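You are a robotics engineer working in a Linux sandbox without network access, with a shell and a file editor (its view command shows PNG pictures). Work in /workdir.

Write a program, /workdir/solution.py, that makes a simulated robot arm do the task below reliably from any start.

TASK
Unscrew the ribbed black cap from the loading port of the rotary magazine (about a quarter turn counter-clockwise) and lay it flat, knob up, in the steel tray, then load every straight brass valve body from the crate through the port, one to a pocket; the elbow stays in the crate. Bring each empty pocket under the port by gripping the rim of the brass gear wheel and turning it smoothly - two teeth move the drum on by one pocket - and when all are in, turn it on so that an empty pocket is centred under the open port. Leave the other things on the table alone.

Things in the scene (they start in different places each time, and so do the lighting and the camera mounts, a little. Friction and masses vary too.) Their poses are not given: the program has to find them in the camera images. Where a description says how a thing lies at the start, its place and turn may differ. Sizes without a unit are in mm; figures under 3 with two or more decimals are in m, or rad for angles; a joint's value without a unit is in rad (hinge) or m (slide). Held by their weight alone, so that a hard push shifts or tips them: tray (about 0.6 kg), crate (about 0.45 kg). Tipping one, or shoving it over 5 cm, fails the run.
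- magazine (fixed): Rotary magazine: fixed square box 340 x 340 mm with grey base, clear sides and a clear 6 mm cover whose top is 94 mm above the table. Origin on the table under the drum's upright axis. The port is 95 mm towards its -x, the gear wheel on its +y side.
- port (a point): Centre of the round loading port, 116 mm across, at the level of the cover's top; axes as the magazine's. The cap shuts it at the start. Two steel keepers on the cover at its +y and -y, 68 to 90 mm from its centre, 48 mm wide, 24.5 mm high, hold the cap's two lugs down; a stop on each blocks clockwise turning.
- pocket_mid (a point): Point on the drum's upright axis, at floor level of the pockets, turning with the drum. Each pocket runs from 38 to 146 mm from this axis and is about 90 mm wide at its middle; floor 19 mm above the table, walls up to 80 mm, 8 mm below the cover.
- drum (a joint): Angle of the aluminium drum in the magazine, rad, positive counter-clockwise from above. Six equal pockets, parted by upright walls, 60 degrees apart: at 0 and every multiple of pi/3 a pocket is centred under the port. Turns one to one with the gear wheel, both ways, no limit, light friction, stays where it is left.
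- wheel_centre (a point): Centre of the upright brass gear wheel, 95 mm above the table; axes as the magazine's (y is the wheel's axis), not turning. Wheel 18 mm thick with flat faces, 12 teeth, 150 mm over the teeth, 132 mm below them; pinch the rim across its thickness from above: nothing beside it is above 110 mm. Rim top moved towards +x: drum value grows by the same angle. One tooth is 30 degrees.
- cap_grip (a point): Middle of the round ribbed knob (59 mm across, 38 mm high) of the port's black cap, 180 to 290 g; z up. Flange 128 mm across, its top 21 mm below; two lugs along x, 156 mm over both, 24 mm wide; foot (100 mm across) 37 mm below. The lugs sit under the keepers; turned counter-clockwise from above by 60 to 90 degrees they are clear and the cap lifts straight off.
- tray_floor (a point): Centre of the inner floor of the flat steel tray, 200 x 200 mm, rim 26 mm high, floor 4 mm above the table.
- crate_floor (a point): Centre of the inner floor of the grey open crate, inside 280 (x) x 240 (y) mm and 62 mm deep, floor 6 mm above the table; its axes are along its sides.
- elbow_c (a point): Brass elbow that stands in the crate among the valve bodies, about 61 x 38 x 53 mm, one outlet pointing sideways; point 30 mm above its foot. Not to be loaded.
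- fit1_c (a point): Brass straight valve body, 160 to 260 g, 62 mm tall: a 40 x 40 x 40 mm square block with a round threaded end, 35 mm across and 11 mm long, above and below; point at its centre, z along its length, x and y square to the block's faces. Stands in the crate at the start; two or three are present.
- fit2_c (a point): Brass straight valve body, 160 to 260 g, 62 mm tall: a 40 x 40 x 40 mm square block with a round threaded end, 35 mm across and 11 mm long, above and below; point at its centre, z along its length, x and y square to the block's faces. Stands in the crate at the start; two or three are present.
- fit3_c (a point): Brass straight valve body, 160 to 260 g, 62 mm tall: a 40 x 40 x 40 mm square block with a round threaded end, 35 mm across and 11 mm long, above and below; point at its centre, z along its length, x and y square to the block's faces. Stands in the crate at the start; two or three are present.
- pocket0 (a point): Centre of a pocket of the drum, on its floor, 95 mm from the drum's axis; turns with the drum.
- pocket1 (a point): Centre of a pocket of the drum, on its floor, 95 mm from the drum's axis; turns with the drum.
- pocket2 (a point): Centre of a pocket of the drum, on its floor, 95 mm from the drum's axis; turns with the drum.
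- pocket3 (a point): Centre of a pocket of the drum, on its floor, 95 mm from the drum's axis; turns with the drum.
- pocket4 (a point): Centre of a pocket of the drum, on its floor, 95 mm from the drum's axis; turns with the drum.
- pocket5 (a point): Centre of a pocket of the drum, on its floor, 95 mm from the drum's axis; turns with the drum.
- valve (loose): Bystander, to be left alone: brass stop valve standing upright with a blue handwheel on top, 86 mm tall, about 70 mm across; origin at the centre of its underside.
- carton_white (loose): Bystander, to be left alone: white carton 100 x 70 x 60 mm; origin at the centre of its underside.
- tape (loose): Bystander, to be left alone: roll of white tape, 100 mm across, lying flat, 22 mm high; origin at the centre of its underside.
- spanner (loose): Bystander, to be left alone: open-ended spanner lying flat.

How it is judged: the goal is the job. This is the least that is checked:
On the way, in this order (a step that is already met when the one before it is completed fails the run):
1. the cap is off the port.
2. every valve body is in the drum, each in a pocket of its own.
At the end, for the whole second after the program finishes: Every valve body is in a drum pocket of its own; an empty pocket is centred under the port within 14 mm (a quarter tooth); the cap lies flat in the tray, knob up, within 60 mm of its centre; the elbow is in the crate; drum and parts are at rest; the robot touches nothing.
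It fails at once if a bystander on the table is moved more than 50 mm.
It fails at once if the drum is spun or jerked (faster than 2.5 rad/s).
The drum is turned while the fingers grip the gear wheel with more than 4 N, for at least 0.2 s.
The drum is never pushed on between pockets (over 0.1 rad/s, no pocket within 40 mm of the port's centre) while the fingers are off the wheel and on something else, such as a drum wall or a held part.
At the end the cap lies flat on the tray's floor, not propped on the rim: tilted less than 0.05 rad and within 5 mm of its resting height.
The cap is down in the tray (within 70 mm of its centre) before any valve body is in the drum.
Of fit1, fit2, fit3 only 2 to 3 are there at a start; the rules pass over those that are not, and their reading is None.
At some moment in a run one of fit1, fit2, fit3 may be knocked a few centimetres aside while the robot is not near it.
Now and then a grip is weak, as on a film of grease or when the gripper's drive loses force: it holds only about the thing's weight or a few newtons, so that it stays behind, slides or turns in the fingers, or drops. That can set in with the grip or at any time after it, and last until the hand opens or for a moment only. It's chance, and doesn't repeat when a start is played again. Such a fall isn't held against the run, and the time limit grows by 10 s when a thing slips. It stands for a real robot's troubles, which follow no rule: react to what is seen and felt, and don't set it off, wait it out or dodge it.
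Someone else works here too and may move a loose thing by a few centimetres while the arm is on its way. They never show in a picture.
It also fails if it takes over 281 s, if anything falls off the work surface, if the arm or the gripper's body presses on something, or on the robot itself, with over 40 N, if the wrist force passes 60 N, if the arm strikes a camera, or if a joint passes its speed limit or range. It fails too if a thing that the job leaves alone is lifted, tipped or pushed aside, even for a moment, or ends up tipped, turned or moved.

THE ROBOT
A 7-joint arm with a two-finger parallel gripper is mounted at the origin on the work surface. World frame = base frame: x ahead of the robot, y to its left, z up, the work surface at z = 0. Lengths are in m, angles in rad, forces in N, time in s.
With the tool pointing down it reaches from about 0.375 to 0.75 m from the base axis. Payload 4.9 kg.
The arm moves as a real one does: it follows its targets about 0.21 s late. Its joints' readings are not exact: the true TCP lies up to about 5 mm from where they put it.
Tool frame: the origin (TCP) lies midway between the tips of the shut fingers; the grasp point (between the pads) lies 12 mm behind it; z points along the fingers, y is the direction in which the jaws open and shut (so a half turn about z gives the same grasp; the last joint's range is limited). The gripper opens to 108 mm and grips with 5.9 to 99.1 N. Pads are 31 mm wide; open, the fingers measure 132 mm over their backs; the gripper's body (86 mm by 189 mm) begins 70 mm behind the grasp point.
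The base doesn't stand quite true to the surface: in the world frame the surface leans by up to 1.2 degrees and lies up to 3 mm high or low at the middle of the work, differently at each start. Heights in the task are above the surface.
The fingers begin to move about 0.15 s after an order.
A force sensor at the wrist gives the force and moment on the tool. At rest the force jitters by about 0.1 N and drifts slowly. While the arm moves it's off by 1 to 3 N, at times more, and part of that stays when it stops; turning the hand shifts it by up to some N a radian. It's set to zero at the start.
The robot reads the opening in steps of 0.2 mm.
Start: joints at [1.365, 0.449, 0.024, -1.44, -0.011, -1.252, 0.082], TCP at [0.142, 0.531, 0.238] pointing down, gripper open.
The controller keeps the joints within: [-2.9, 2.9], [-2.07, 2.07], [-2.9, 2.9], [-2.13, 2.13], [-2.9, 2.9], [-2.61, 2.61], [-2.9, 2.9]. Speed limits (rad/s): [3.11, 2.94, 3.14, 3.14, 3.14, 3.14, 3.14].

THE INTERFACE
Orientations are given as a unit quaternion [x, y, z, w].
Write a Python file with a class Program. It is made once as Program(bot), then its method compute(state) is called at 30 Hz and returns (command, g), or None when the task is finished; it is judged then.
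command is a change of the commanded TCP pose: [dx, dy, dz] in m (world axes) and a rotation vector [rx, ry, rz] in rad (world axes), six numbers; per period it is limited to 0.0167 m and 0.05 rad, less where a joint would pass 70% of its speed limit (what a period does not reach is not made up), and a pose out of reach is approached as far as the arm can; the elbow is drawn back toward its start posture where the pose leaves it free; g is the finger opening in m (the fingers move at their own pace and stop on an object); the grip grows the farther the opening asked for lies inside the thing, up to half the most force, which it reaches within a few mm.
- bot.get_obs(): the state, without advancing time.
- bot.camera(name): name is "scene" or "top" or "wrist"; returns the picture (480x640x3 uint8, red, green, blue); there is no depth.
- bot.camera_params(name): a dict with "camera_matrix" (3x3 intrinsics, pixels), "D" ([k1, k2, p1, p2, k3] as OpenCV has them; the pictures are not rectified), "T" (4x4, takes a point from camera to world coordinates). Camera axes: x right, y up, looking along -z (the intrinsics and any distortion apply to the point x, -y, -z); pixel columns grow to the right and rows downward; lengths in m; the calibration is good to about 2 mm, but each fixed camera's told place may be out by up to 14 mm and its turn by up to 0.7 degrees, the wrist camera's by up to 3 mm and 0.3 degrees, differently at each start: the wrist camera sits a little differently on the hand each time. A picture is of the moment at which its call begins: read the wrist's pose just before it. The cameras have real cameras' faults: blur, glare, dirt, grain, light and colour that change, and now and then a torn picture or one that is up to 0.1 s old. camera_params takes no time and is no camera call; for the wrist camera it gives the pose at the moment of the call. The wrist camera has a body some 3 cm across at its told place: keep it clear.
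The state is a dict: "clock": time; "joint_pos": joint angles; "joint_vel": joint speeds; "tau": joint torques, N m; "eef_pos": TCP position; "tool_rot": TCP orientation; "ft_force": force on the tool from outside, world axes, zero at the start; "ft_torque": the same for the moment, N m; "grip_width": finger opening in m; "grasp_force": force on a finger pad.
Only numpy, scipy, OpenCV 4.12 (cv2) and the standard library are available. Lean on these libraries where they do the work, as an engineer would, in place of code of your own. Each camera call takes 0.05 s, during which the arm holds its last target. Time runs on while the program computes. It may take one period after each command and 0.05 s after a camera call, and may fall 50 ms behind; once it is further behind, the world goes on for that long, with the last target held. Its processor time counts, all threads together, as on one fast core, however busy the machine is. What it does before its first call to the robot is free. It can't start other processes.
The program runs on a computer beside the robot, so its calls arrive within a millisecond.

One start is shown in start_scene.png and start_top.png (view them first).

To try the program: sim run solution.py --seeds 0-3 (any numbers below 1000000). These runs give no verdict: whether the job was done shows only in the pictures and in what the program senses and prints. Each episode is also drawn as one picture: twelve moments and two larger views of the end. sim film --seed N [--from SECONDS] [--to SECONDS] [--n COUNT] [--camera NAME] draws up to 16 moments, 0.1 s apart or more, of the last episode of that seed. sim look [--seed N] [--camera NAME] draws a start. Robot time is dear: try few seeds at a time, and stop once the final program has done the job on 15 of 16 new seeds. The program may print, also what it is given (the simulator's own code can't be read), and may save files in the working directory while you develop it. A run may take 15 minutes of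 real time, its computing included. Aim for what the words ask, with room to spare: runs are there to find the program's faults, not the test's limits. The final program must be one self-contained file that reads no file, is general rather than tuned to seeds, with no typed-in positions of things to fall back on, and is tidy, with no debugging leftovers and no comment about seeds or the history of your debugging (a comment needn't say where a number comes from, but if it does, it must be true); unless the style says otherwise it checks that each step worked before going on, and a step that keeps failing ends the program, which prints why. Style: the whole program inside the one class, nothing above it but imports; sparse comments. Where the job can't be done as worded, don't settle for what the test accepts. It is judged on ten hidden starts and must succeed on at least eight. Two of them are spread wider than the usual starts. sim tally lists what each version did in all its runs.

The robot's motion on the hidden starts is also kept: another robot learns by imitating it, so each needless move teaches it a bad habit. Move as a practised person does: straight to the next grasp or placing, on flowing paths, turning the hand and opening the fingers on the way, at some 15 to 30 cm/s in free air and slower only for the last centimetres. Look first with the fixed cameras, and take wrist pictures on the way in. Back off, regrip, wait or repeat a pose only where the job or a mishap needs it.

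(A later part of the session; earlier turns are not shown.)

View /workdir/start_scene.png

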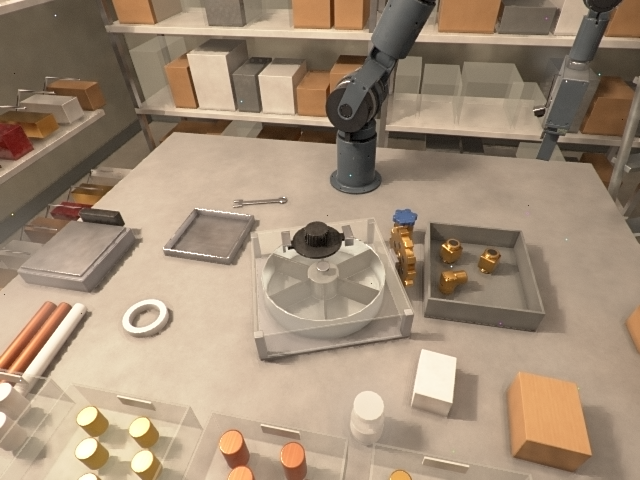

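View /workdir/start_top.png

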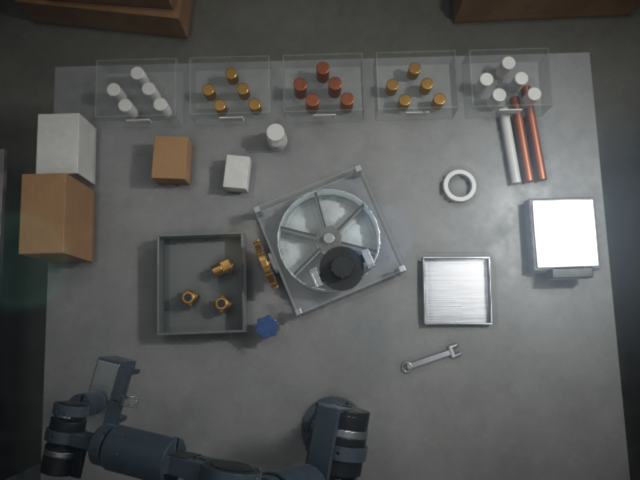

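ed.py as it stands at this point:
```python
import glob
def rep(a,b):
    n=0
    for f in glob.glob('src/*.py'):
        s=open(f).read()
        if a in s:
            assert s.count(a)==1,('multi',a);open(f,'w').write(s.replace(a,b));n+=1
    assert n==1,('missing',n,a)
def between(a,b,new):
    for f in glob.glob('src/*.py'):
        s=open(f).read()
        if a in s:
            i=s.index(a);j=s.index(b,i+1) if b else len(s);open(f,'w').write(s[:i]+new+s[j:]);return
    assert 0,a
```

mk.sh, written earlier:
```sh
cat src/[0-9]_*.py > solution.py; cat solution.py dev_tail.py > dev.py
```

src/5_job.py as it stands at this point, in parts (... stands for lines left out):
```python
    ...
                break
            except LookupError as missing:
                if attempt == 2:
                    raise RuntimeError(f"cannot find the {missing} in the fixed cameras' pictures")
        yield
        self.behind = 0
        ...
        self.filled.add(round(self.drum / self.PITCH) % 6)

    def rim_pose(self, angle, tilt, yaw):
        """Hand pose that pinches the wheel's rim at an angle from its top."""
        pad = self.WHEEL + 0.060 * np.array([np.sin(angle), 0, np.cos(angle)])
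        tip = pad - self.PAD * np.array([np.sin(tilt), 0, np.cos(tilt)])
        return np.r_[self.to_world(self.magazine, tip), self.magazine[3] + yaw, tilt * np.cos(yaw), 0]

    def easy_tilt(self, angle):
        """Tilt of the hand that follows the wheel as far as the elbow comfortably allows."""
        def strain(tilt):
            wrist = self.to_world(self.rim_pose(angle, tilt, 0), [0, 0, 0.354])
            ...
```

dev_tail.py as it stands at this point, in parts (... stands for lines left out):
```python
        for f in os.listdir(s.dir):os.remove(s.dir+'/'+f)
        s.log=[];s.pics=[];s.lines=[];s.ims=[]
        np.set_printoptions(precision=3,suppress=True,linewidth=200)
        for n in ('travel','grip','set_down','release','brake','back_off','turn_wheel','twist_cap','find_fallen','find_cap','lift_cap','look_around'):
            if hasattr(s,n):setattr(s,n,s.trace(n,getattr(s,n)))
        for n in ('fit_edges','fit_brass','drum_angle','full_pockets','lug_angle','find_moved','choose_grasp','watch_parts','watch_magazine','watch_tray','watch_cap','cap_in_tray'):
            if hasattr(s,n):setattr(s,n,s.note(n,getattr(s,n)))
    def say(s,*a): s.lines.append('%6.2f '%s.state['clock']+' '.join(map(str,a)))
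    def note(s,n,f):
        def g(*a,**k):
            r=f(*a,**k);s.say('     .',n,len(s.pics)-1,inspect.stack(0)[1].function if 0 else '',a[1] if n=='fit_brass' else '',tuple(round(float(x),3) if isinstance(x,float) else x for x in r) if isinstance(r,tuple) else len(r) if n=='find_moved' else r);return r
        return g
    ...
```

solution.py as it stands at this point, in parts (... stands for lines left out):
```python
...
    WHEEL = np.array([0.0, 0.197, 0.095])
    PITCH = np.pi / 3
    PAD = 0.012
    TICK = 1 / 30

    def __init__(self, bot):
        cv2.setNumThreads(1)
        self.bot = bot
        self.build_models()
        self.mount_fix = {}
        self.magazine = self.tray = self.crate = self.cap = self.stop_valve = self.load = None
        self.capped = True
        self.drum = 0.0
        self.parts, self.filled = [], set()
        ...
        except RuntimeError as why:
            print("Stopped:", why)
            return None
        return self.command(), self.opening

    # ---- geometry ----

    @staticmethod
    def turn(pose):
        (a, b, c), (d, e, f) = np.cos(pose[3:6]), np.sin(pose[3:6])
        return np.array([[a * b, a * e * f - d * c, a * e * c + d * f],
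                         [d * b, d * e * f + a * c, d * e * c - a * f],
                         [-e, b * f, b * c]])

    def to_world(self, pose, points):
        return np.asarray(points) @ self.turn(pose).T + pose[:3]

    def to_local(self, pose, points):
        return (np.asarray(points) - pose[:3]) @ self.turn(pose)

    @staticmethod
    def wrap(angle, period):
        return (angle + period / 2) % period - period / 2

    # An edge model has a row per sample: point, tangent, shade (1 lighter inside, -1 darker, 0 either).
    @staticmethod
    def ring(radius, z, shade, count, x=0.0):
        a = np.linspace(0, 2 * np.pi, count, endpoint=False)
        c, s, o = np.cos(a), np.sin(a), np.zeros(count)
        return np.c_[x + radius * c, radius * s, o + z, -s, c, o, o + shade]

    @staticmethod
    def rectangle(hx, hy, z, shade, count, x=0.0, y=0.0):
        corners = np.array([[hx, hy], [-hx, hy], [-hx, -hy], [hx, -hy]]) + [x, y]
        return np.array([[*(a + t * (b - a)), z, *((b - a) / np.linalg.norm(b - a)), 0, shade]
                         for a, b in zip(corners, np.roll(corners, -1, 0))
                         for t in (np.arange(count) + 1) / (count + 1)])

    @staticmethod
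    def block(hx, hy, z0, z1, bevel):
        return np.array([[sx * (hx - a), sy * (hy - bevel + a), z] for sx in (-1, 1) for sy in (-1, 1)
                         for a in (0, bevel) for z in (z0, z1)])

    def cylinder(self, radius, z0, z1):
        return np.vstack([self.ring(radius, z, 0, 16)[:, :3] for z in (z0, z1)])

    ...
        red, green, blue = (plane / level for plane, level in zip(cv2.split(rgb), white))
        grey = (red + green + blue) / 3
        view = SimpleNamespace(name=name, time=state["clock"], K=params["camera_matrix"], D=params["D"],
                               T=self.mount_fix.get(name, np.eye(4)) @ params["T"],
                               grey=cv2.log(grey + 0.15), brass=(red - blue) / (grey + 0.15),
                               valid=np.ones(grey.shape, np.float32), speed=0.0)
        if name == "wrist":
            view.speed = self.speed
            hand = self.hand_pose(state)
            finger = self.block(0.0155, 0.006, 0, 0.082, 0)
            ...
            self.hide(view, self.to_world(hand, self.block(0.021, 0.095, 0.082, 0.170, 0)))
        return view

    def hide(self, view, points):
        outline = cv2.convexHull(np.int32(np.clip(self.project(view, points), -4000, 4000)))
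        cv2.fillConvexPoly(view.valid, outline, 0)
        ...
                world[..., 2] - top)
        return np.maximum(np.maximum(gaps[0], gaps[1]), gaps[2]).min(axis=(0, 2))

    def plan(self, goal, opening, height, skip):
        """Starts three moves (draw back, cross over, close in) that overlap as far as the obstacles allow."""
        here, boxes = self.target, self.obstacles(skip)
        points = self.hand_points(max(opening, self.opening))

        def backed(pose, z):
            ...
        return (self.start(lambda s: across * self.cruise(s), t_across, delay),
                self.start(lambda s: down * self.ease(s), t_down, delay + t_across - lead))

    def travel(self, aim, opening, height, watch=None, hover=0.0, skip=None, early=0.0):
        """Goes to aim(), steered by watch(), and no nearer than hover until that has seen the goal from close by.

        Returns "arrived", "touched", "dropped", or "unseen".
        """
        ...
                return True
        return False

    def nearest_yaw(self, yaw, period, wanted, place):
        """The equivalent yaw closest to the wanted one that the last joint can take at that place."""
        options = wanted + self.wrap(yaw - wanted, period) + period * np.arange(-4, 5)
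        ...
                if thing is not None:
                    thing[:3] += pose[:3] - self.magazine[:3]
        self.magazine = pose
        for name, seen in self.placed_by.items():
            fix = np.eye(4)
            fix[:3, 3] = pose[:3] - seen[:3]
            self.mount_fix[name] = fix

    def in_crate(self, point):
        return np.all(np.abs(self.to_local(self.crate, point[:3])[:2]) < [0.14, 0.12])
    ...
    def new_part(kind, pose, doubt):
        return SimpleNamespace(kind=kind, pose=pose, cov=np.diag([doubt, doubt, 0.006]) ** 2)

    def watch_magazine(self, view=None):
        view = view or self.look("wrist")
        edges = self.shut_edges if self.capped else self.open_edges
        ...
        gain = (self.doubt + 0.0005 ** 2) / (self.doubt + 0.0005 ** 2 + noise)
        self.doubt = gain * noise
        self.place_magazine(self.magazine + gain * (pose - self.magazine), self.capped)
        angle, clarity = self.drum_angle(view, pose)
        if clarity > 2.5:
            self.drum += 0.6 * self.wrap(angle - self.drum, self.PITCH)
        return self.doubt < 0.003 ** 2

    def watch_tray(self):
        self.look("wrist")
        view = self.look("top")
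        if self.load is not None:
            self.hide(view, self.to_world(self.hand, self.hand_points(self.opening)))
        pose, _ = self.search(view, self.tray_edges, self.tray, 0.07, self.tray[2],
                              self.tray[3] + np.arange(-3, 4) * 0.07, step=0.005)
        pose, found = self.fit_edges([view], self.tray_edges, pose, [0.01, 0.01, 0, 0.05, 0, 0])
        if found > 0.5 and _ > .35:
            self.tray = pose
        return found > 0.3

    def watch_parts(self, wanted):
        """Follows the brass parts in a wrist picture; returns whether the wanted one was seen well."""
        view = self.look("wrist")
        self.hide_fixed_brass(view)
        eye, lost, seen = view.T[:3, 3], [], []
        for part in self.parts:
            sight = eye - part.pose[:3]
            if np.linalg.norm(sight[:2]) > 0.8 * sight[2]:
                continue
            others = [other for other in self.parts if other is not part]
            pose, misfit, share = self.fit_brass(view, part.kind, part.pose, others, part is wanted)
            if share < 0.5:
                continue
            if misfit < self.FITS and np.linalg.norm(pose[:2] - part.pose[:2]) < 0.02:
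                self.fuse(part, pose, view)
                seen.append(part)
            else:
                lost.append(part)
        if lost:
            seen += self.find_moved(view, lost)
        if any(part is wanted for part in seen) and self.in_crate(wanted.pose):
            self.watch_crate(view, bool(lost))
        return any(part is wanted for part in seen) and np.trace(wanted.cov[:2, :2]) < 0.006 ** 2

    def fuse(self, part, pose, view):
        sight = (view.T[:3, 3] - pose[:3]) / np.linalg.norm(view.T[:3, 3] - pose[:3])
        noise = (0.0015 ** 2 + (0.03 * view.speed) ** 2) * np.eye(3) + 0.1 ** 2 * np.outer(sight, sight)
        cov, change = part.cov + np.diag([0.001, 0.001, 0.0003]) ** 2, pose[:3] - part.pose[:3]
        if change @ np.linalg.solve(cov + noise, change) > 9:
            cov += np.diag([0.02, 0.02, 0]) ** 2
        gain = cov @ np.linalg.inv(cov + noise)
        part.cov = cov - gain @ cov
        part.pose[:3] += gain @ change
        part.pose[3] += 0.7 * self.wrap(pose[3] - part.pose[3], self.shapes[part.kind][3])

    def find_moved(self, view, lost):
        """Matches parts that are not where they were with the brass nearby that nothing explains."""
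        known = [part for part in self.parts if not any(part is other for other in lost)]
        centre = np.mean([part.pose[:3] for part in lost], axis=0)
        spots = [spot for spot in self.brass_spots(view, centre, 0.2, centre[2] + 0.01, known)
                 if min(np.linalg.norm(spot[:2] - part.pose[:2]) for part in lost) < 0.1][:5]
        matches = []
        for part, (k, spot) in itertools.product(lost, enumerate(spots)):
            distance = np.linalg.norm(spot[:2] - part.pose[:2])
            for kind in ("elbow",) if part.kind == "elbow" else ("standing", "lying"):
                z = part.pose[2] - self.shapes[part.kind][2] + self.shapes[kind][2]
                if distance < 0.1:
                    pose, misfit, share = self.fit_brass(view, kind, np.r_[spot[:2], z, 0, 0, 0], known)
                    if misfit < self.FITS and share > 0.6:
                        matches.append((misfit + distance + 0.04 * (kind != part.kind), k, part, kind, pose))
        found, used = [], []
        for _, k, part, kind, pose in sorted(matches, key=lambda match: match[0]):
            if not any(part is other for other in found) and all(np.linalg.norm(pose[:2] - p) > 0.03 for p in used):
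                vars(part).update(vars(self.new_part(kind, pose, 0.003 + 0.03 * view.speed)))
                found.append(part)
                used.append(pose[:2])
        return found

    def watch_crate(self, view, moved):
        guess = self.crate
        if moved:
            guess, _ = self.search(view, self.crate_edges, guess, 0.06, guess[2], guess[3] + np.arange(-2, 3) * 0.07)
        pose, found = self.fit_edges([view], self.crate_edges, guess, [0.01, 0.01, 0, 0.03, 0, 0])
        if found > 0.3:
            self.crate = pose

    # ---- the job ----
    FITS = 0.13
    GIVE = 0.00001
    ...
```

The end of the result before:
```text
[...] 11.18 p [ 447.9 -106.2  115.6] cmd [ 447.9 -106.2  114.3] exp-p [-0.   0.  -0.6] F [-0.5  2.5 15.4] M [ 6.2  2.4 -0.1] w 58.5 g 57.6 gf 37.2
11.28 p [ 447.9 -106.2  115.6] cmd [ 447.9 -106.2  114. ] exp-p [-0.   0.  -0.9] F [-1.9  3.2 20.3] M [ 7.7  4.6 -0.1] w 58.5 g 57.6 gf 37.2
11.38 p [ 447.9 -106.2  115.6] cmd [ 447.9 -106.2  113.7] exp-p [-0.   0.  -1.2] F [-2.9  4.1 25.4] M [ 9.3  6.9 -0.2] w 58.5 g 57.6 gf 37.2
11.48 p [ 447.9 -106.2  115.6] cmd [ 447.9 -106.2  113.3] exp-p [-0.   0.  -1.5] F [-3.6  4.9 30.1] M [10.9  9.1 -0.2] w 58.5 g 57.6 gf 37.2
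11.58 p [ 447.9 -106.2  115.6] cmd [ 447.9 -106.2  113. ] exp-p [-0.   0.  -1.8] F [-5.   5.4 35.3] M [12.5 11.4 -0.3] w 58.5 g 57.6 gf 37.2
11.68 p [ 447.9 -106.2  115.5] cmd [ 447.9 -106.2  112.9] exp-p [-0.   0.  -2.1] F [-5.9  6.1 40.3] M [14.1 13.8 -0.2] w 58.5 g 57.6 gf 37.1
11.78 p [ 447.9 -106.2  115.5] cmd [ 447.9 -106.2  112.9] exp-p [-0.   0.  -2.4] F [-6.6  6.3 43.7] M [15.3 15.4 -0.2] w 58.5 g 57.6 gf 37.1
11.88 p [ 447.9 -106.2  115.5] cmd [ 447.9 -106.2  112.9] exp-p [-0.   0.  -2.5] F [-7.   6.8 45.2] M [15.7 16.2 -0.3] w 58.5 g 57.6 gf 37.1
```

```bash
cd /workdir; cat > t4.py <<'E'
import pickle,numpy as np,cv2
from solution import Program
np.set_printoptions(precision=2,suppress=True,linewidth=250)
P=Program(None);ims=[]
for i in range(20):
    d=pickle.load(open('d/g%03d.pkl'%i,'rb'));v=P.develop('wrist',d['st'],d['wrist_p'],d['wrist'][1]);h=P.hand_pose(d['st']);w=d['st']['grip_width']/2
    im=d['wrist'][1][...,::-1].astype(float);im=np.clip(im/np.median(im[:250])*150,0,255).astype(np.uint8);im=cv2.resize(im,None,fx=6,fy=6,interpolation=2)
    for sd in(-1,1):
        pts=[[.0155,sd*w,.06],[.0155,sd*w,0],[-.0155,sd*w,0],[.0155,sd*w,0],[.0155,sd*(w+.012),0],[.0155,sd*(w+.012),.06]]
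        cv2.polylines(im,[np.int32((P.project(v,P.to_world(h,np.array(pts)))+.5)*6)],0,(0,255,0))
    ims.append(np.hstack([im[245*6:300*6,240*6:295*6],im[245*6:300*6,405*6:455*6]]))
cv2.imwrite('m.png',np.vstack([np.hstack(ims[k:k+3]) for k in range(0,12,3)]))
E
python3 t4.py
```

View /workdir/m.png

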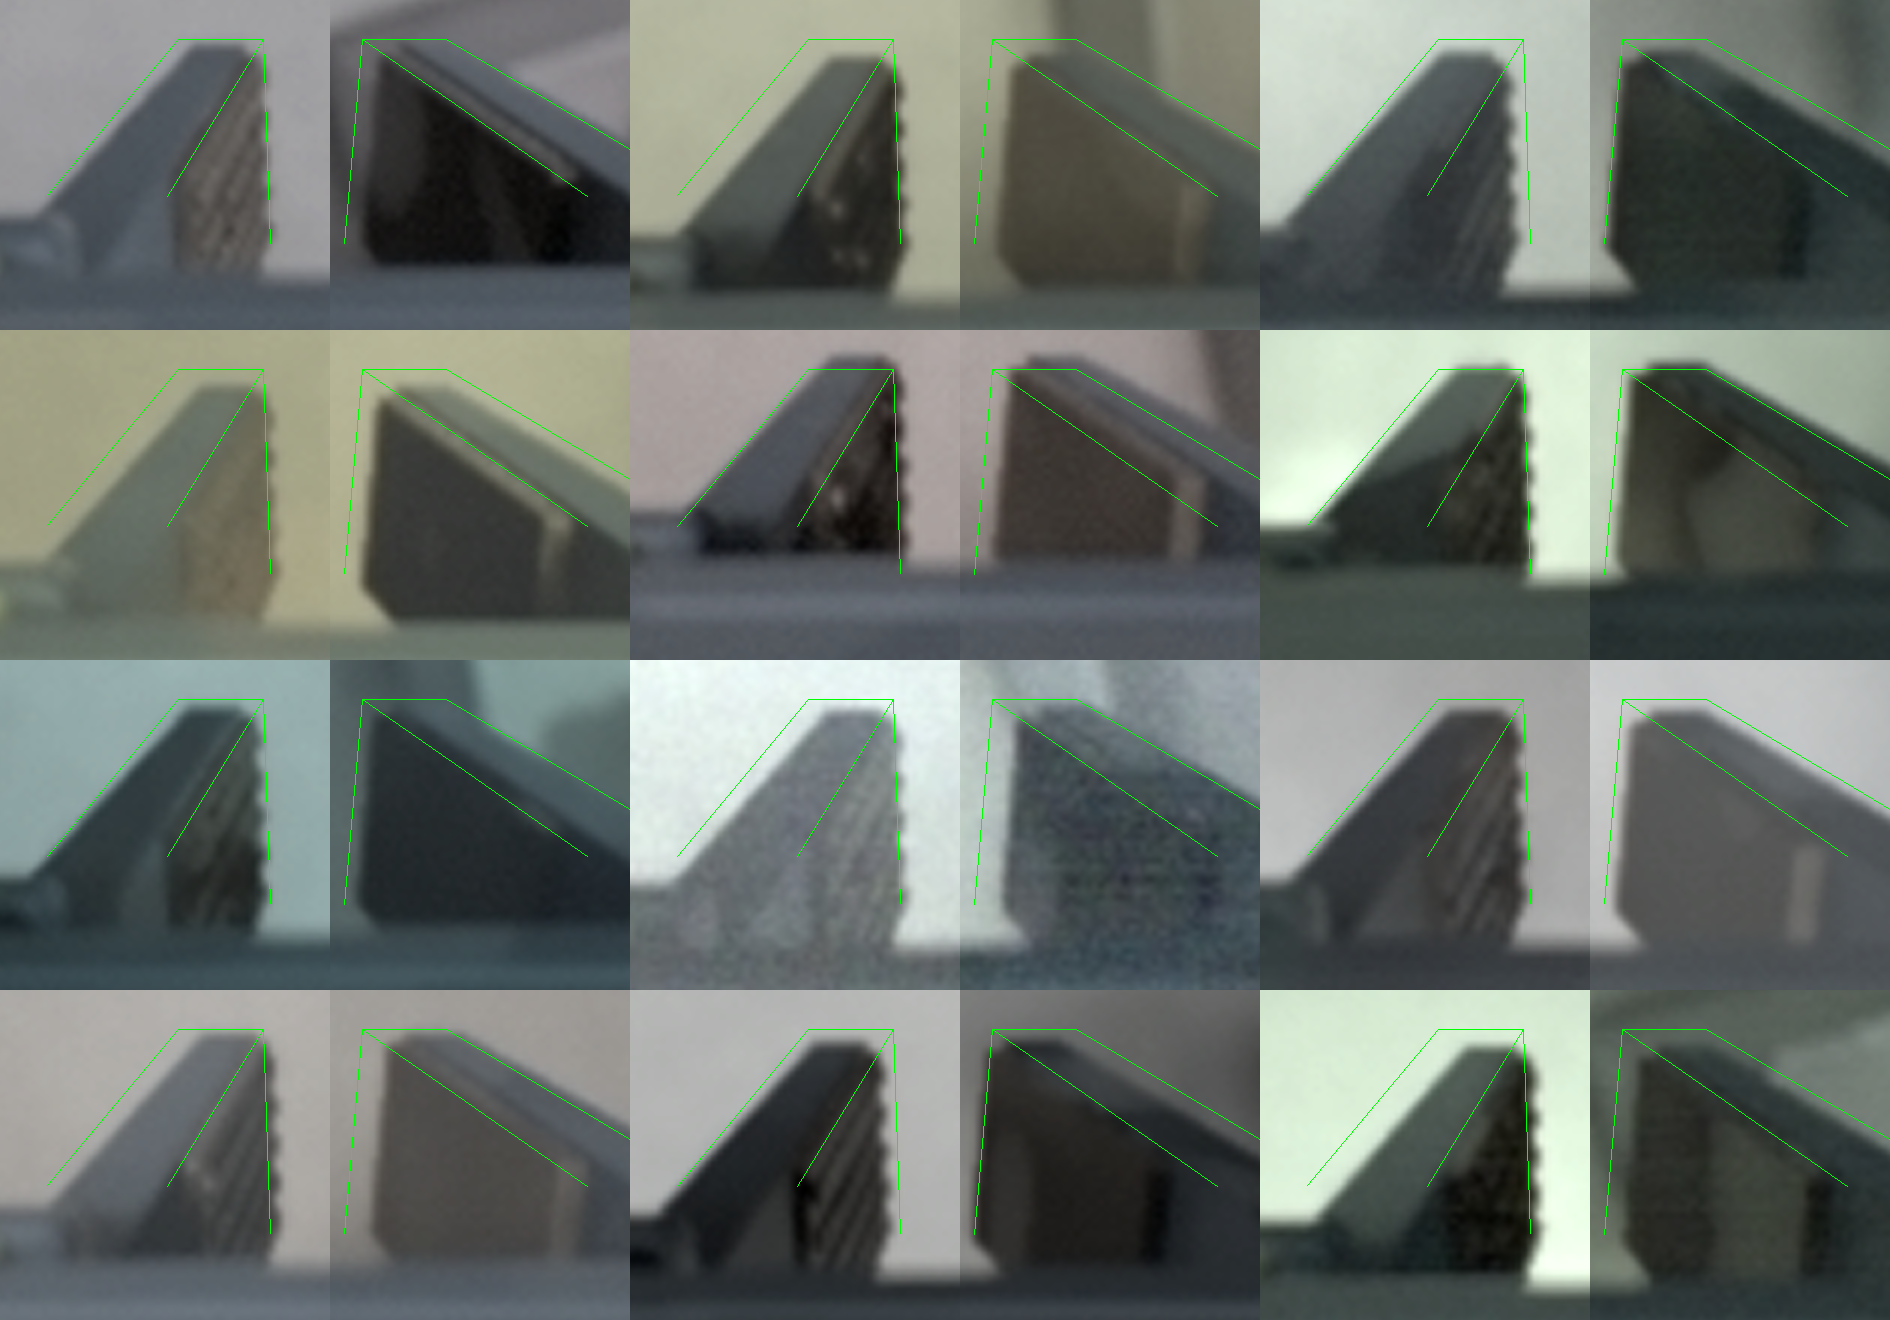

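```bash
cd /workdir; python3 - <<'E'
from ed import *
# wrist calibration
rep("""                               T=self.mount_fix.get(name, np.eye(4)) @ params["T"],
""","""                               T=params["T"].copy(),
""")
between("""        if name == "wrist":
            view.speed""","            finger = ","""        view.T[:3, 3] += self.mount_fix.get(name, 0)
        if name == "wrist":
            view.speed = self.speed
            hand = self.hand_pose(state)
            if len(self.finger_offsets) < 7 and state["grip_width"] > 0.08:
                self.sight_fingers(view, hand, state["grip_width"])
            view.T[:3, 3] -= self.turn(hand) @ np.median(self.finger_offsets, axis=0)
""")
rep("""    def hide(self, view, points):""","""    def sight_fingers(self, view, hand, opening):
        \"\"\"Notes how far the fingertips appear from their true place: the wrist camera's mounting error.\"\"\"
        outline = ([[x, 0.0005, 0, 1, 0, 0] for x in np.linspace(-0.008, 0.011, 8)]
                   + [[0.0145, y, 0, 0, 1, 0] for y in np.linspace(0.005, 0.01, 4)]
                   + [[0.0145, 0.012, z, 0, 0, 1] for z in np.linspace(0.005, 0.045, 6)])
        edges = np.array([[x, side * (y + opening / 2), *rest, 0] for x, y, *rest in outline for side in (-1, 1)])
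        pose, found = self.fit_edges([view], edges, hand, [0.005, 0.005, 0, 0, 0, 0])
        if found > 0.7:
            self.finger_offsets.append(self.to_local(hand, pose[:3]))

    def hide(self, view, points):""")
rep("np.median(self.finger_offsets, axis=0)","np.median(self.finger_offsets or [np.zeros(3)], axis=0)")
rep("""        for name, seen in self.placed_by.items():
            fix = np.eye(4)
            fix[:3, 3] = pose[:3] - seen[:3]
            self.mount_fix[name] = fix
""","""        self.mount_fix = {name: pose[:3] - seen[:3] for name, seen in self.placed_by.items()}
""")
rep("self.mount_fix = {}\n","self.mount_fix, self.finger_offsets = {}, []\n")
rep("self.stop_valve = self.load = None","self.stop_valve = None\n        self.load = self.pinch = None")
rep("""        return self.command(), self.opening""","""        if self.pinch is None:
            return self.command(), self.opening
        return self.command(), state["grip_width"] - self.pinch / self.PAD_STIFFNESS""")
rep("""    TICK = 1 / 30
""","""    PAD_STIFFNESS = 37000
    TICK = 1 / 30
    GOOD_FIT = 0.14
""")
between("    def travel(","    def nearest_yaw",'''    def travel(self, aim, opening, height, watch=None, hover=0.0, snag=0.0):
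        """Goes to aim(), steered by watch(), and no nearer than hover until that has seen the goal from close by.

        A load is pinched lightly over the first snag metres and the last few centimetres, so that it slides
        rather than jams. Returns "arrived", "touched", "slipped" or "unsure".
        """
        planned, origin = aim(), self.hand
        across, down = self.plan(planned, opening, height)
        goal, sure, pictured, waited = planned, not hover, -1.0, 0.0
        rest, width = self.state["ft_force"].copy(), self.state["grip_width"]
        while down.at < down.time - (0 if self.load is None else 0.2):
            now, above, force = self.state["clock"], self.target[2] - goal[2], self.state["ft_force"]
            if self.load is not None:
                self.pinch = 13 if self.hand[2] - origin[2] < snag - 0.001 * (not snag) and down.at < 0 else None
                if down.at > 0 and above < 0.06:
                    self.pinch = 11
                if self.state["grip_width"] < width - 0.003:
                    yield from self.brake()
                    return "slipped"
            elif across.at > 0:
                self.opening = opening
            rest += 0.05 * (force - rest)
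            if min(np.linalg.norm(force - rest), np.linalg.norm(force)) > (6 if down.at > 0 else 10):
                self.halt(self.hand)
                return "touched"
            if watch and now - pictured > 0.25 and (not sure or self.hand[2] - goal[2] > hover + 0.02):
                pictured = now
                good, before, goal = watch(), goal, aim()
                sure = sure or (good and np.linalg.norm(self.hand[:2] - goal[:2]) < 0.07)
                if down.at > 0 and above < hover + 0.01 and np.linalg.norm((goal - before)[:2]) > 0.008:
                    self.halt(self.hand)
                    return "unsure"
            self.wanted_shift = (goal - planned) * np.clip(2.5 * across.at / across.time, 0, 1)
            astray = np.abs(self.wanted_shift - self.shift) / np.repeat([0.006, 0.12], 3)
            hold = down.at > 0 and hover < above + 0.015 < hover + 0.05 and (not sure or astray.max() > 1)
            down.rate = np.clip(down.rate + (-0.25 if hold else 0.15), 0, 1)
            waited += self.TICK * hold
            if waited > (2.5 if sure else 1.0):
                self.halt()
                return "unsure"
            yield
        return "arrived"

    def give_way(self, rest, axes):
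        """Lets the hand yield to the force on it, along the given directions."""
        push = axes @ (self.state["ft_force"] - rest)
        step = np.clip((push - np.clip(push, -1.5, 1.5)) * 8e-6, -0.0004, 0.0004) @ axes
        self.shift[:3] += step
        self.wanted_shift[:3] += step

    def grip(self, width, fixed=False):
        """Closes on a thing of the given width, gently if it cannot yield; returns whether it is firmly held."""
        rest, start, recent = self.state["ft_force"].copy(), self.state["clock"], []
        least = width - 0.012
        self.opening = width + 0.007 if fixed else least
        while self.state["clock"] - start < 2.5:
            yield
            opening, squeezing = self.state["grip_width"], self.state["grasp_force"] > 10
            if opening < width + 0.02 and np.linalg.norm(self.state["ft_force"] - rest) < 12:
                self.opening = max(self.opening - 0.0008, least)
            self.give_way(rest, self.turn(self.hand).T[:2])
            recent = [*recent[-2:], opening]
            if self.state["clock"] - start > 0.3 and np.ptp(recent) < 0.0004:
                if (squeezing and opening < width + 0.002) or (self.opening == least and self.state["clock"] - start > 1.2):
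                    break
        self.opening = least
        return self.state["grasp_force"] > 10

    def release(self, opening):
        self.opening, self.load, self.pinch = opening, None, None
        end = self.state["clock"] + 1.0
        while self.state["grip_width"] < opening - 0.007 and self.state["clock"] < end:
            yield

    def set_down(self, depth):
        """Lowers the hand until the load is carried from below; returns whether it is."""
        rest = self.state["ft_force"][2]
        move = self.start(lambda u: np.array([0, 0, -depth * u, 0, 0, 0]), depth / 0.022)
        while move.at < move.time:
            yield
            if self.state["ft_force"][2] - rest > 2.5:
                self.halt(self.hand + [0, 0, 0.0005, 0, 0, 0])
                return True
        return False

    def back_off(self, distance):
        change = np.r_[self.turn(self.target)[:, 2] * distance, 0, 0, 0]
        self.halt()
        self.start(lambda u: change * self.ease(u), np.sqrt(distance / 0.12))
        while self.moves:
            yield

    def look_down_on(self, point, turn=0.0):
        """After a mishap: brings the wrist camera high over a place."""
        spot = point[:2] * np.clip(np.linalg.norm(point[:2]), 0.4, 0.7) / np.linalg.norm(point[:2])
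        yaw = self.nearest_yaw(self.target[3] + turn, np.pi, self.target[3] + turn, spot)
        yield from self.travel(lambda: np.r_[spot, 0.25, yaw, 0, 0], max(self.opening, 0.066), 0)
        yield from self.pause(0.25)

''')
rep("def plan(self, goal, opening, height, skip):","def plan(self, goal, opening, height):")
rep("self.obstacles(skip)\n","self.obstacles()\n")
rep("self.pinch = 13 if self.hand[2] - origin[2] < snag - 0.001 * (not snag) and down.at < 0 else None\n                if down.at > 0 and above < 0.06:\n                    self.pinch = 11",
    "light = above < 0.06 if down.at > 0 else abs(self.hand[2] - origin[2]) < snag\n                self.pinch = 12 if light else None")
between("    @staticmethod\n    def new_part","    def watch_magazine",'''    @staticmethod
    def new_part(kind, pose, doubt):
        return SimpleNamespace(kind=kind, pose=pose, cov=np.diag([doubt, doubt, 0.006]) ** 2, fallen=False)

    def valves(self):
        return [part for part in self.parts if part.kind != "elbow"]

    def pocket_at_port(self):
        return round(self.drum / self.PITCH) % 6

    def pocket_pose(self, number, z):
        angle = self.drum - number * self.PITCH
        return np.r_[self.to_world(self.magazine, [-0.095 * np.cos(angle), -0.095 * np.sin(angle), z]),
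                     self.magazine[3] + self.wrap(angle, 2 * np.pi), 0, 0]

    def floors(self, point):
        """Heights at which a fallen thing can rest at this place."""
        local = self.to_local(self.magazine, point[:3])
        if np.linalg.norm((local - self.PORT)[:2]) < 0.065:
            return self.magazine[2] + np.array([0.019, 0.088])
        if np.abs(local[:2]).max() < 0.175:
            return [self.magazine[2] + 0.094]
        return [self.crate[2] + 0.006 * self.in_crate(point)]

''')
between("        angle, clarity = self.drum_angle(view, pose)","    def watch_tray",'''        angle, clarity = self.drum_angle(view, pose)
        if clarity > 2.5 and found > 0.3:
            self.drum += 0.4 * self.wrap(angle - self.drum, self.PITCH)
        return self.doubt < 0.003 ** 2

''')
between("    def watch_tray","    def fuse",'''    def watch_tray(self):
        self.look("scene")
        near = np.linalg.norm(self.hand[:2] - self.tray[:2]) < 0.2
        view = self.look("wrist" if near else "top")
        if self.load is not None:
            self.hide(view, self.to_world(self.hand, self.load))
        return self.find_tray(view)

    def find_tray(self, view):
        pose, score = self.search(view, self.tray_edges, self.tray, 0.07, self.tray[2],
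                                  self.tray[3] + np.arange(-3, 4) * 0.07, step=0.005)
        pose, found = self.fit_edges([view], self.tray_edges, pose, [0.01, 0.01, 0, 0.05, 0, 0])
        if found > 0.5 and score > 0.35:
            self.tray = pose
        return found > 0.5 and score > 0.35

    def cap_in_tray(self, view):
        """Whether the cap lies inside the tray's rim; notes where it is."""
        self.find_tray(view)
        pose, score = self.search(view, self.cap_edges, self.tray, 0.08, self.tray[2] + 0.041, [0], step=0.003)
        pose, found = self.fit_edges([view], self.cap_edges, pose, [0.01, 0.01, 0, 0, 0, 0])
        if found < 0.35:
            return False
        self.cap, lugs = pose, self.lug_angle(view, pose)
        reach = 0.078 if lugs is None else np.maximum(
            0.064, np.abs([[np.cos(lugs - self.tray[3]), np.sin(lugs - self.tray[3])]]) @ [[0.078, 0.012], [0.012, 0.078]])
        return bool(np.all(np.abs(self.to_local(self.tray, pose[:3])[:2]) + reach < 0.1))

    def find_cap(self, view, near, half):
        """Finds the cap where it has fallen, level or leaning."""
        tilts = [(0, 0)] + [(0.45 * np.cos(a), 0.45 * np.sin(a)) for a in np.arange(6) * np.pi / 3]
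        starts = []
        for z, tilt in itertools.product((0.045, 0.085, 0.13), tilts):
            turn = self.turn(np.r_[0, 0, 0, 0, tilt])
            edges = np.c_[self.cap_edges[:, :3] @ turn.T, self.cap_edges[:, 3:6] @ turn.T, self.cap_edges[:, 6]]
            pose, score = self.search(view, edges, near, half, self.magazine[2] + z, [0], step=0.005)
            starts.append((score, np.r_[pose[:4], tilt]))
        fits = [self.fit_edges([view], self.cap_edges, pose, [0.01, 0.01, 0.03, 0, 0.2, 0.2])
                for _, pose in sorted(starts, key=lambda start: -start[0])[:6]]
        pose, found = max(fits, key=lambda fit: fit[1] - 0.1 * np.linalg.norm(fit[0][4:]))
        if found > 0.45:
            self.cap, self.cap_views = pose, [view]
        return found > 0.45

    def watch_cap(self):
        view = self.look("wrist")
        if view.speed > 0.12:
            return False
        pose, found = self.fit_edges([view], self.cap_edges, self.cap, [0.01, 0.01, 0.003, 0, 0.03, 0.03])
        if found > 0.3:
            self.cap_views = self.cap_views[:1] + self.cap_views[1:][-2:] + [view]
            self.cap, _ = self.fit_edges(self.cap_views, self.cap_edges, pose, [0.01, 0.01, 0.02, 0, 0.1, 0.1])
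        return found > 0.3

    def watch_parts(self, view, wanted):
        """Follows the brass parts in a picture; returns whether the wanted one was seen well."""
        self.hide_fixed_brass(view)
        lost, seen = [part for part in self.parts if part.fallen], []
        for part in self.parts:
            sight = view.T[:3, 3] - part.pose[:3]
            if part.fallen or np.linalg.norm(sight[:2]) > 0.8 * sight[2]:
                continue
            others = [other for other in self.parts if other is not part and not other.fallen]
            pose, misfit, share = self.fit_brass(view, part.kind, part.pose, others, part is wanted)
            if share < 0.5:
                continue
            if misfit < self.GOOD_FIT and np.linalg.norm(pose[:2] - part.pose[:2]) < 0.02:
                self.fuse(part, pose, view)
                seen.append(part)
            else:
                lost.append(part)
        if lost:
            seen += self.find_lost(view, lost)
        good = any(part is wanted for part in seen)
        if good and view.name == "wrist" and self.in_crate(wanted.pose):
            self.watch_crate(view, len(lost) > 1)
        return good and np.trace(wanted.cov[:2, :2]) < 0.006 ** 2

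''')
rep("""        sight = (view.T[:3, 3] - pose[:3]) / np""","""        if view.name != "wrist":
            return
        sight = (view.T[:3, 3] - pose[:3]) / np""")
between("    def find_moved","    def watch_crate",'''    def find_lost(self, view, lost):
        """Matches parts that are not where they were with the brass nearby that nothing explains."""
        known = [part for part in self.parts if not any(part is other for other in lost)]
        known += [self.new_part("standing", self.pocket_pose(number, 0.05), 0) for number in self.filled]
        fallen = any(part.fallen for part in lost)
        centre = np.mean([part.pose[:3] for part in lost], axis=0)
        levels = self.magazine[2] + np.array([0.005, 0.094]) if fallen else [centre[2] - 0.03]
        kinds = {kind for part in lost for kind in (("elbow",) if part.kind == "elbow" else ("standing", "lying"))}
        matches = []
        for level in levels:
            spots = self.brass_spots(view, centre, 0.3 if fallen else 0.18, level + 0.035, known)
            for spot in sorted(spots, key=lambda spot: np.linalg.norm(spot - centre))[:len(lost) + 2]:
                near = [part for part in lost if np.linalg.norm((spot - part.pose[:3])[:2]) < 0.1 + 0.25 * part.fallen]
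                floors = [z for z in self.floors(spot) if abs(z - level) < 0.04] if near else []
                for floor, kind in itertools.product(floors, kinds):
                    guess = np.r_[spot[:2], floor + self.shapes[kind][2], 0, 0, 0]
                    pose, misfit, share = self.fit_brass(view, kind, guess, known)
                    if misfit < self.GOOD_FIT + 0.06 * fallen and share > 0.6:
                        matches += [(misfit + 0.2 * np.linalg.norm((pose - part.pose)[:2]) + 0.03 * (kind == "lying"),
                                     part, kind, pose) for part in near if (part.kind == "elbow") == (kind == "elbow")
                                    and (kind != "lying" or part.fallen or part.kind == kind or view.speed < 0.05)]
        found, rays = [], []
        for _, part, kind, pose in sorted(matches, key=lambda match: match[0]):
            ray = (pose[:3] - view.T[:3, 3]) / np.linalg.norm(pose[:3] - view.T[:3, 3])
            if not any(part is other for other in found) and all(
                    np.linalg.norm(np.cross(other.pose[:3] - view.T[:3, 3], ray)) > 0.025 for other in found):
                vars(part).update(vars(self.new_part(kind, pose, 0.003 + 0.03 * view.speed + 0.01 * (view.name != "wrist"))))
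                found.append(part)
        return found

''')
rep("found, rays = [], []","found = []")
E
cat > src/5_job.py <<'E'
    # ---- the job ----

    def job(self):
        for attempt in range(3):
            try:
                self.survey()
                break
            except LookupError as missing:
                if attempt == 2:
                    raise RuntimeError(f"cannot find the {missing} in the fixed cameras' pictures")
        yield
        self.behind = 0
        yield from self.move_cap()
        for _ in range(12):
            yield from self.bring_empty_pocket()
            if not any(self.cap_in_tray(self.look("top")) for _ in range(3)):
                yield from self.look_for_cap(self.cap)
                yield from self.move_cap()
            elif self.valves():
                yield from self.load_valve()
            else:
                yield from self.back_off(0.07)
                yield from self.pause(0.2)
                return
        raise RuntimeError("the valve bodies or the cap will not stay where they are put")

    def move_cap(self):
        for _ in range(5):
            if self.cap_in_place:
                return
            if (yield from self.take_cap()) and (yield from self.lay_cap()):
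                return
            yield from self.release(0.095)
            yield from self.look_for_cap(self.hand)
        raise RuntimeError("cannot get the cap into the tray")

    def look_for_cap(self, place):
        for turn in (0, 1.5):
            yield from self.look_down_on(place, turn)
            view = self.look("wrist")
            if self.find_cap(view, place, 0.2):
                self.lugs = self.lug_angle(view, self.cap)
                self.cap_in_place = np.linalg.norm(self.cap[4:]) < 0.1 and self.cap[2] < 0.07 and self.cap_in_tray(view)
                return
        raise RuntimeError("cannot find the cap lying knob up")

    def take_cap(self):
        """Grips the knob and, while the cap is in the port, turns its lugs clear of the keepers."""
        seat = self.to_world(self.magazine, self.CAP_SEAT)
        in_port = np.linalg.norm((self.cap[:3] - seat) / [0.012, 0.012, 0.015]) < 1 and np.linalg.norm(self.cap[4:]) < 0.15
        turned = 0.0 if self.lugs is None else (self.lugs - self.magazine[3] - np.pi / 2 + 0.4) % np.pi - 0.4
        twist = max(1.36 - turned, 0) if in_port and turned < 1.1 else 0.0
        yaw = self.target[3] - twist / 2
        if self.capped:
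            yaw = self.nearest_yaw(self.magazine[3], np.pi, yaw, self.cap)

        def aim():
            if in_port:
                self.cap[2], self.cap[4:] = self.magazine[2] + self.CAP_SEAT[2], 0
            axis = self.turn(self.cap)[:, 2] if np.linalg.norm(self.cap[4:]) > 0.1 else np.array([0, 0, 1.0])
            x, y, z = axis @ self.turn(np.r_[0, 0, 0, yaw, 0, 0])
            rise = 0.002 if in_port else 0.006
            return np.r_[self.cap[:3] + axis * (rise - self.PAD), yaw, np.arctan2(x, z), -np.arcsin(y)]

        watch = self.watch_magazine if self.capped else self.watch_cap
        result = yield from self.travel(aim, 0.088 if in_port else 0.1, 0.1, watch, 0.04)
        self.capped = False
        if result != "arrived" or not (yield from self.grip(0.0585, in_port)):
            return False
        rest = self.state["ft_force"].copy()
        move = self.start(lambda u: np.array([0, 0, 0, twist * self.cruise(u), 0, 0]), 0.01 + 1.5 * np.sqrt(twist))
        while move.at < move.time:
            if np.linalg.norm(self.state["ft_force"] - rest) > 30 or abs(self.state["ft_torque"][2]) > 3:
                self.halt(self.hand)
                return False
            self.give_way(rest, np.eye(3))
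            self.pinch = 12 if move.time - move.at < 0.15 else None
            yield
        self.lugs = self.magazine[3] + np.pi / 2 + turned + twist if in_port else self.lugs
        return self.state["grip_width"] > 0.054

    def lay_cap(self):
        depth = 0.037 + self.target[2] - self.cap[2]
        lugs = self.target[3] if self.lugs is None else self.lugs
        # With its lugs toward the tray's corners the cap has the most room.
        yaw = self.nearest_yaw(self.tray[3] + np.pi / 4 + self.target[3] - lugs, np.pi / 2, self.magazine[3] + 0.7, self.tray)
        self.load = np.vstack([self.ring(0.078, 0.01 - depth, 0, 16), self.ring(0.05, -depth - 0.005, 0, 12)])[:, :3]
        self.cap = None
        result = yield from self.travel(lambda: np.r_[self.tray[:2], self.tray[2] + 0.016 + depth, yaw, 0, 0],
                                        self.opening, 0.05, self.watch_tray, snag=0.008)
        if result == "arrived":
            result = "touched" if (yield from self.set_down(0.035)) else "slipped"
        if result != "touched" or np.linalg.norm(self.hand[:2] - self.tray[:2]) > 0.02:
            return False
        self.cap = self.hand * [1, 1, 1, 0, 0, 0] + [0, 0, 0.037 - depth, 0, 0, 0]
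        yield from self.release(0.082)
        return True

    def grasp_pose(self, part, grasp):
        return np.r_[self.to_world(part.pose, grasp.hand[:3]), part.pose[3] + grasp.hand[3], grasp.hand[4:]]

    def choose_grasp(self, part, wanted):
        """Hand pose in the part's frame, and opening, that leave enough room with the least turning."""
        azimuth, standing = np.arctan2(part.pose[1], part.pose[0]), part.kind == "standing"
        # Each hold is turn, slide along the pads, rise, pitch, width and a cost; the last resort is the round end.
        holds = [(k * np.pi / 2, slide, 0.008 if standing else 0.004, pitch, 0.04, abs(slide) / 3 + abs(pitch) / 60)
                 for k in range(-8, 9, 2 - standing) for slide in (0, -0.008, 0.008) for pitch in (0, -0.35, 0.35)]
        holds += [(k * np.pi / 6, 0, 0.034, 0, 0.035, 0.012) for k in range(-24, 25) if standing]
        grasps = []
        for turn, slide, rise, pitch, width, cost in holds:
            yaw = part.pose[3] + turn
            if abs(yaw - azimuth) < 2.5 and abs(yaw - wanted) < 2.4:
                hand = np.r_[0, 0, rise, turn, pitch, 0]
                hand[:3] = self.to_world(hand, [slide, 0, -self.PAD])
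                grasps.append(SimpleNamespace(hand=hand, width=width, kind=part.kind, cost=cost + 0.001 * abs(yaw - wanted)))
        poses, boxes, best = np.array([self.grasp_pose(part, g) for g in grasps]), self.obstacles(part), None
        for opening, cost in ((0.066, 0), (0.054, 0.004)):
            for grasp, room in zip(grasps, self.clearance(poses, self.hand_points(opening), boxes)):
                merit = min(room, 0.009) - grasp.cost - cost
                if best is None or merit > best.merit:
                    best = SimpleNamespace(**vars(grasp), opening=opening, room=room, merit=merit)
        return best

    def load_valve(self):
        def cost(part):
            return np.linalg.norm(part.pose[:2] - self.hand[:2]) - 30 * min(self.choose_grasp(part, self.target[3]).merit, 0.005)

        part, pockets = min(self.valves(), key=cost), len(self.filled)
        for attempt in range(6):
            grasp = yield from self.take_valve(part, attempt)
            if grasp and (yield from self.put_valve(part, grasp)):
                return
            yield from self.release(0.052 if self.over_port(self.hand) else 0.062)
            yield from self.look_for_valve(part)
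            if len(self.filled) > pockets:
                return
        raise RuntimeError("cannot get a valve body into the drum")

    def over_port(self, pose):
        return np.linalg.norm((self.to_local(self.magazine, pose[:3]) - self.PORT)[:2]) < 0.055

    def look_for_valve(self, part):
        """Finds a valve body that was missed or dropped: from where the hand is, else from above."""
        part.fallen = True
        if not any(part is other for other in self.parts):
            self.parts.append(part)
            part.pose[:2] = self.hand[:2]
        yield from self.pause(0.2)
        for turn in (None, 0, 1.5):
            if turn is not None:
                yield from self.look_down_on(part.pose, turn)
            for name in ("wrist",) if turn is None else ("wrist", "top", "scene"):
                view = self.look(name)
                if turn is not None and name == "wrist" and self.pocket_at_port() in self.full_pockets(view)[0]:
                    part.fallen = self.over_port(part.pose) and None
                self.watch_parts(view, part)
                if not part.fallen:
                    if self.over_port(part.pose) and part.pose[2] - self.magazine[2] < 0.07:
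                        self.parts = [other for other in self.parts if other is not part]
                        self.filled.add(self.pocket_at_port())
                    return
        raise RuntimeError("cannot find a valve body that was dropped or moved")

    def take_valve(self, part, attempt):
        grasp = self.choose_grasp(part, self.target[3] if attempt else (self.target[3] + self.magazine[3] + np.pi / 2) / 2)

        def watch():
            nonlocal grasp
            yaw = self.grasp_pose(part, grasp)[3]
            seen = self.watch_parts(self.look("wrist"), part)
            pose = self.grasp_pose(part, grasp)
            room = self.clearance(pose[None], self.hand_points(grasp.opening), self.obstacles(part))[0]
            if part.kind != grasp.kind or abs(pose[3] - yaw) > 0.4 or room < min(grasp.room, 0.008) - 0.004:
                grasp = self.choose_grasp(part, yaw)
            return seen

        result = yield from self.travel(lambda: (self.grasp_pose(part, grasp), grasp.opening), 0.06 if attempt else 0.1, watch, 0.05)
        if result != "arrived" or not (yield from self.grip(grasp.width)):
            return None
        width = self.state["grip_width"]
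        return grasp if abs(width - grasp.width) < 0.002 or (attempt > 1 and 0.034 < width < 0.057) else None

    def put_valve(self, part, grasp):
        self.parts = [other for other in self.parts if other is not part]
        depth = self.shapes[part.kind][2] + grasp.hand[2] + 0.015 * abs(grasp.hand[4])
        turn = self.nearest_yaw(self.magazine[3] + np.pi / 2, np.pi, self.target[3], self.magazine) - self.magazine[3]
        pocket = self.pocket_at_port()

        def aim():
            return self.pocket_pose(pocket, 0.019 + depth + 0.008) + [0, 0, 0, turn, 0, 0], self.opening

        for _ in range(3):
            self.load = self.cylinder(0.028, -depth - 0.012, 0)[::2]
            result = yield from self.travel(aim, 0.05, self.watch_magazine)
            if result == "arrived":
                yield from self.set_down(0.022)
            if self.over_port(self.hand) and self.hand[2] - self.magazine[2] < 0.095:
                yield from self.release(0.053)
                if pocket not in self.full_pockets(self.look("wrist"))[0]:
                    return False
                self.filled.add(pocket)
                return True
            self.pinch = None
            yield from self.pause(0.2)
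            if self.state["grip_width"] < 0.033:
                return False
            depth = 0.058 if result == "slipped" else depth
        raise RuntimeError("something is in the way of the valve body")

    def rim_pose(self, angle, tilt):
        """Hand pose that pinches the wheel's rim at an angle from its top."""
        pad = self.WHEEL + 0.060 * np.array([np.sin(angle), 0, np.cos(angle)])
        tip = self.to_world(self.magazine, pad - self.PAD * np.array([np.sin(tilt), 0, np.cos(tilt)]))
        yaw = self.nearest_yaw(self.magazine[3], np.pi, np.arctan2(self.magazine[1], self.magazine[0]), self.magazine)
        return np.r_[tip, yaw, tilt * np.cos(yaw - self.magazine[3]), 0]

    def easy_tilt(self, angle):
        """Tilt of the hand that follows the wheel as far as the elbow comfortably allows."""
        def strain(tilt):
            stretch = np.linalg.norm(self.to_world(self.rim_pose(angle, tilt), [0, 0, 0.354]) - [0, 0, 0.293])
            return 30 * max(abs(stretch - 0.615) - 0.16, 0) + abs(tilt - angle)
        return min(np.linspace(-0.45, 0.45, 19), key=strain)

    def sweep_needed(self):
        return min((k * self.PITCH - self.drum for k in range(-12, 13) if k % 6 not in self.filled),
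                   key=lambda sweep: abs(sweep - 0.1))

    def bring_empty_pocket(self):
        for _ in range(5):
            sweep = self.sweep_needed()
            if abs(sweep) < 0.075:
                return
            angle, tilt = -sweep / 2, self.easy_tilt(-sweep / 2)
            result = yield from self.travel(lambda: (self.rim_pose(angle, tilt), 0.052), 0.06, self.watch_magazine, 0.035)
            if result == "arrived" and (yield from self.grip(0.018, True)):
                for _ in range(3):
                    sweep = self.sweep_needed()
                    if abs(sweep) < 0.05 or abs(angle + sweep) > 0.8:
                        break
                    angle, tilt = yield from self.turn_wheel(angle, tilt, sweep)
            yield from self.release(0.042)
        raise RuntimeError("cannot bring an empty pocket under the port")

    def turn_wheel(self, angle, tilt, sweep):
        """Carries the rim through an arc, following the drum's walls in the pictures."""
        self.pinch, lean = 20, self.easy_tilt(angle + sweep) - tilt
        rest, origin, pictured, gone = self.state["ft_force"].copy(), self.rim_pose(angle, tilt), self.state["clock"], 0.0
        arc = self.start(lambda u: self.rim_pose(angle + sweep * self.cruise(u), tilt + lean * self.cruise(u)) - origin,
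                         0.5 + abs(sweep) / 0.8)
        start = pictured
        while self.state["clock"] - start < arc.time + 0.25:
            now = angle + sweep * self.cruise((self.state["clock"] - start - 0.22) / arc.time)
            self.give_way(rest, np.array([[0, 1, 0], [np.sin(now), 0, np.cos(now)]]) @ self.turn(self.magazine).T)
            if self.state["clock"] - pictured > 0.3 and now - angle != gone:
                pictured = self.state["clock"]
                seen, clarity = self.drum_angle(self.look("wrist"), self.magazine)
                step = now - angle - gone
                self.drum += step / 2 + self.wrap(seen - self.drum - step / 2, self.PITCH) if clarity > 2.5 else step
                gone += step
            yield
        self.drum += sweep - gone
        views = [self.look("wrist"), self.look("scene")]
        readings = [self.drum_angle(view, self.magazine) for view in views]
        errors = [self.wrap(seen - self.drum, self.PITCH) for seen, clarity in readings if clarity > 2.2]
        if errors:
            self.drum += np.mean(errors) if np.ptp(errors) < 0.1 else min(errors, key=abs)
        [self.full_pockets(view) for view in views]
        return angle + sweep, tilt + lean
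E
python3 - <<'E'
from ed import *
rep("def travel(self, aim, opening, height,","def travel(self, aim, height,")
rep('''"""Goes to aim(), steered by watch(), and no nearer than hover until that has seen the goal from close by.
''','''"""Goes to the pose and opening that aim() gives, closing in from the given height.

        watch() updates the aim on the way; the hand stays above hover until that has seen the goal from close by.''')
rep("planned, origin = aim(), self.hand","(planned, opening), origin = aim(), self.hand")
rep("good, before, goal = watch(), goal, aim()","good, before, (goal, opening) = watch(), goal, aim()")
rep("lambda: np.r_[spot, 0.25, yaw, 0, 0], max(self.opening, 0.066), 0)","lambda: (np.r_[spot, 0.25, yaw, 0, 0], max(self.opening, 0.066)), 0)")
rep("""            return np.r_[self.cap[:3] + axis * (rise - self.PAD), yaw, np.arctan2(x, z), -np.arcsin(y)]""","""            return (np.r_[self.cap[:3] + axis * (rise - self.PAD), yaw, np.arctan2(x, z), -np.arcsin(y)],
                    0.088 if in_port else 0.1)""")
rep("self.travel(aim, 0.088 if in_port else 0.1, 0.1, watch, 0.04)","self.travel(aim, 0.1, watch, 0.04)")
rep("""lambda: np.r_[self.tray[:2], self.tray[2] + 0.016 + depth, yaw, 0, 0],
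                                        self.opening, 0.05,""","""lambda: (np.r_[self.tray[:2], self.tray[2] + 0.016 + depth, yaw, 0, 0], self.opening),
                                        0.05,""")
rep("self.capped = True","self.capped, self.cap_in_place, self.lugs, self.cap_views = True, False, None, []")
rep("""                if turn is not None and name == "wrist" and self.pocket_at_port() in self.full_pockets(view)[0]:
                    part.fallen = self.over_port(part.pose) and None
""","")
E
sed -i "s/'find_moved'/'find_lost'/g; s/'find_fallen','find_cap','lift_cap','look_around'/'look_for_valve','look_for_cap','take_cap','lay_cap','take_valve','put_valve'/; s/'watch_cap',/'watch_cap','find_cap','find_tray',/" dev_tail.py; sh mk.sh
cat >> t4.py <<'E'
for i in range(20):
    d=pickle.load(open('d/g%03d.pkl'%i,'rb'));P=Program(None)
    for k in range(3):P.develop('wrist',d['st'],d['wrist_p'],d['wrist'][k])
    print((np.array(P.finger_offsets).reshape(-1,3)[:,:2]*1e3).ravel())
E
python3 t4.py
```

```text
[-1.5  -0.53 -1.57 -0.51 -1.48 -0.54]
[-1.46 -1.95 -1.47 -1.95 -1.48 -1.94]
[-1.08  0.8  -1.07  0.8  -1.09  0.8 ]
[-1.84 -1.72 -1.84 -1.72 -1.84 -1.72]
[ 2.41 -1.74  2.42 -1.74  2.41 -1.74]
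[ 0.98 -1.    0.99 -1.    0.98 -1.  ]
[-1.99  0.24 -1.92  0.21 -1.98  0.24]
[-0.28 -2.23 -0.21 -2.25 -0.28 -2.22]
[-0.81 -0.31 -0.82 -0.31 -0.81 -0.32]
[ 0.26 -2.52  0.25 -2.52  0.25 -2.52]
[-1.28  0.9  -1.28  0.9  -1.28  0.9 ]
[-2.08 -1.95 -2.09 -1.96 -2.08 -1.94]
[ 0.62 -1.09  0.61 -1.09  0.62 -1.09]
[ 0.01 -3.07 -0.   -3.06  0.02 -3.07]
[-1.13 -1.89 -1.12 -1.88 -1.14 -1.88]
[-0.02  1.54 -0.02  1.54 -0.01  1.53]
[-1.7  -0.91 -1.68 -0.91 -1.7  -0.91]
[-1.7  -1.64 -1.7  -1.66 -1.7  -1.65]
[ 1.4  -0.81  1.38 -0.8   1.41 -0.81]
[-0.45  0.43 -0.46  0.43 -0.45  0.45]
```

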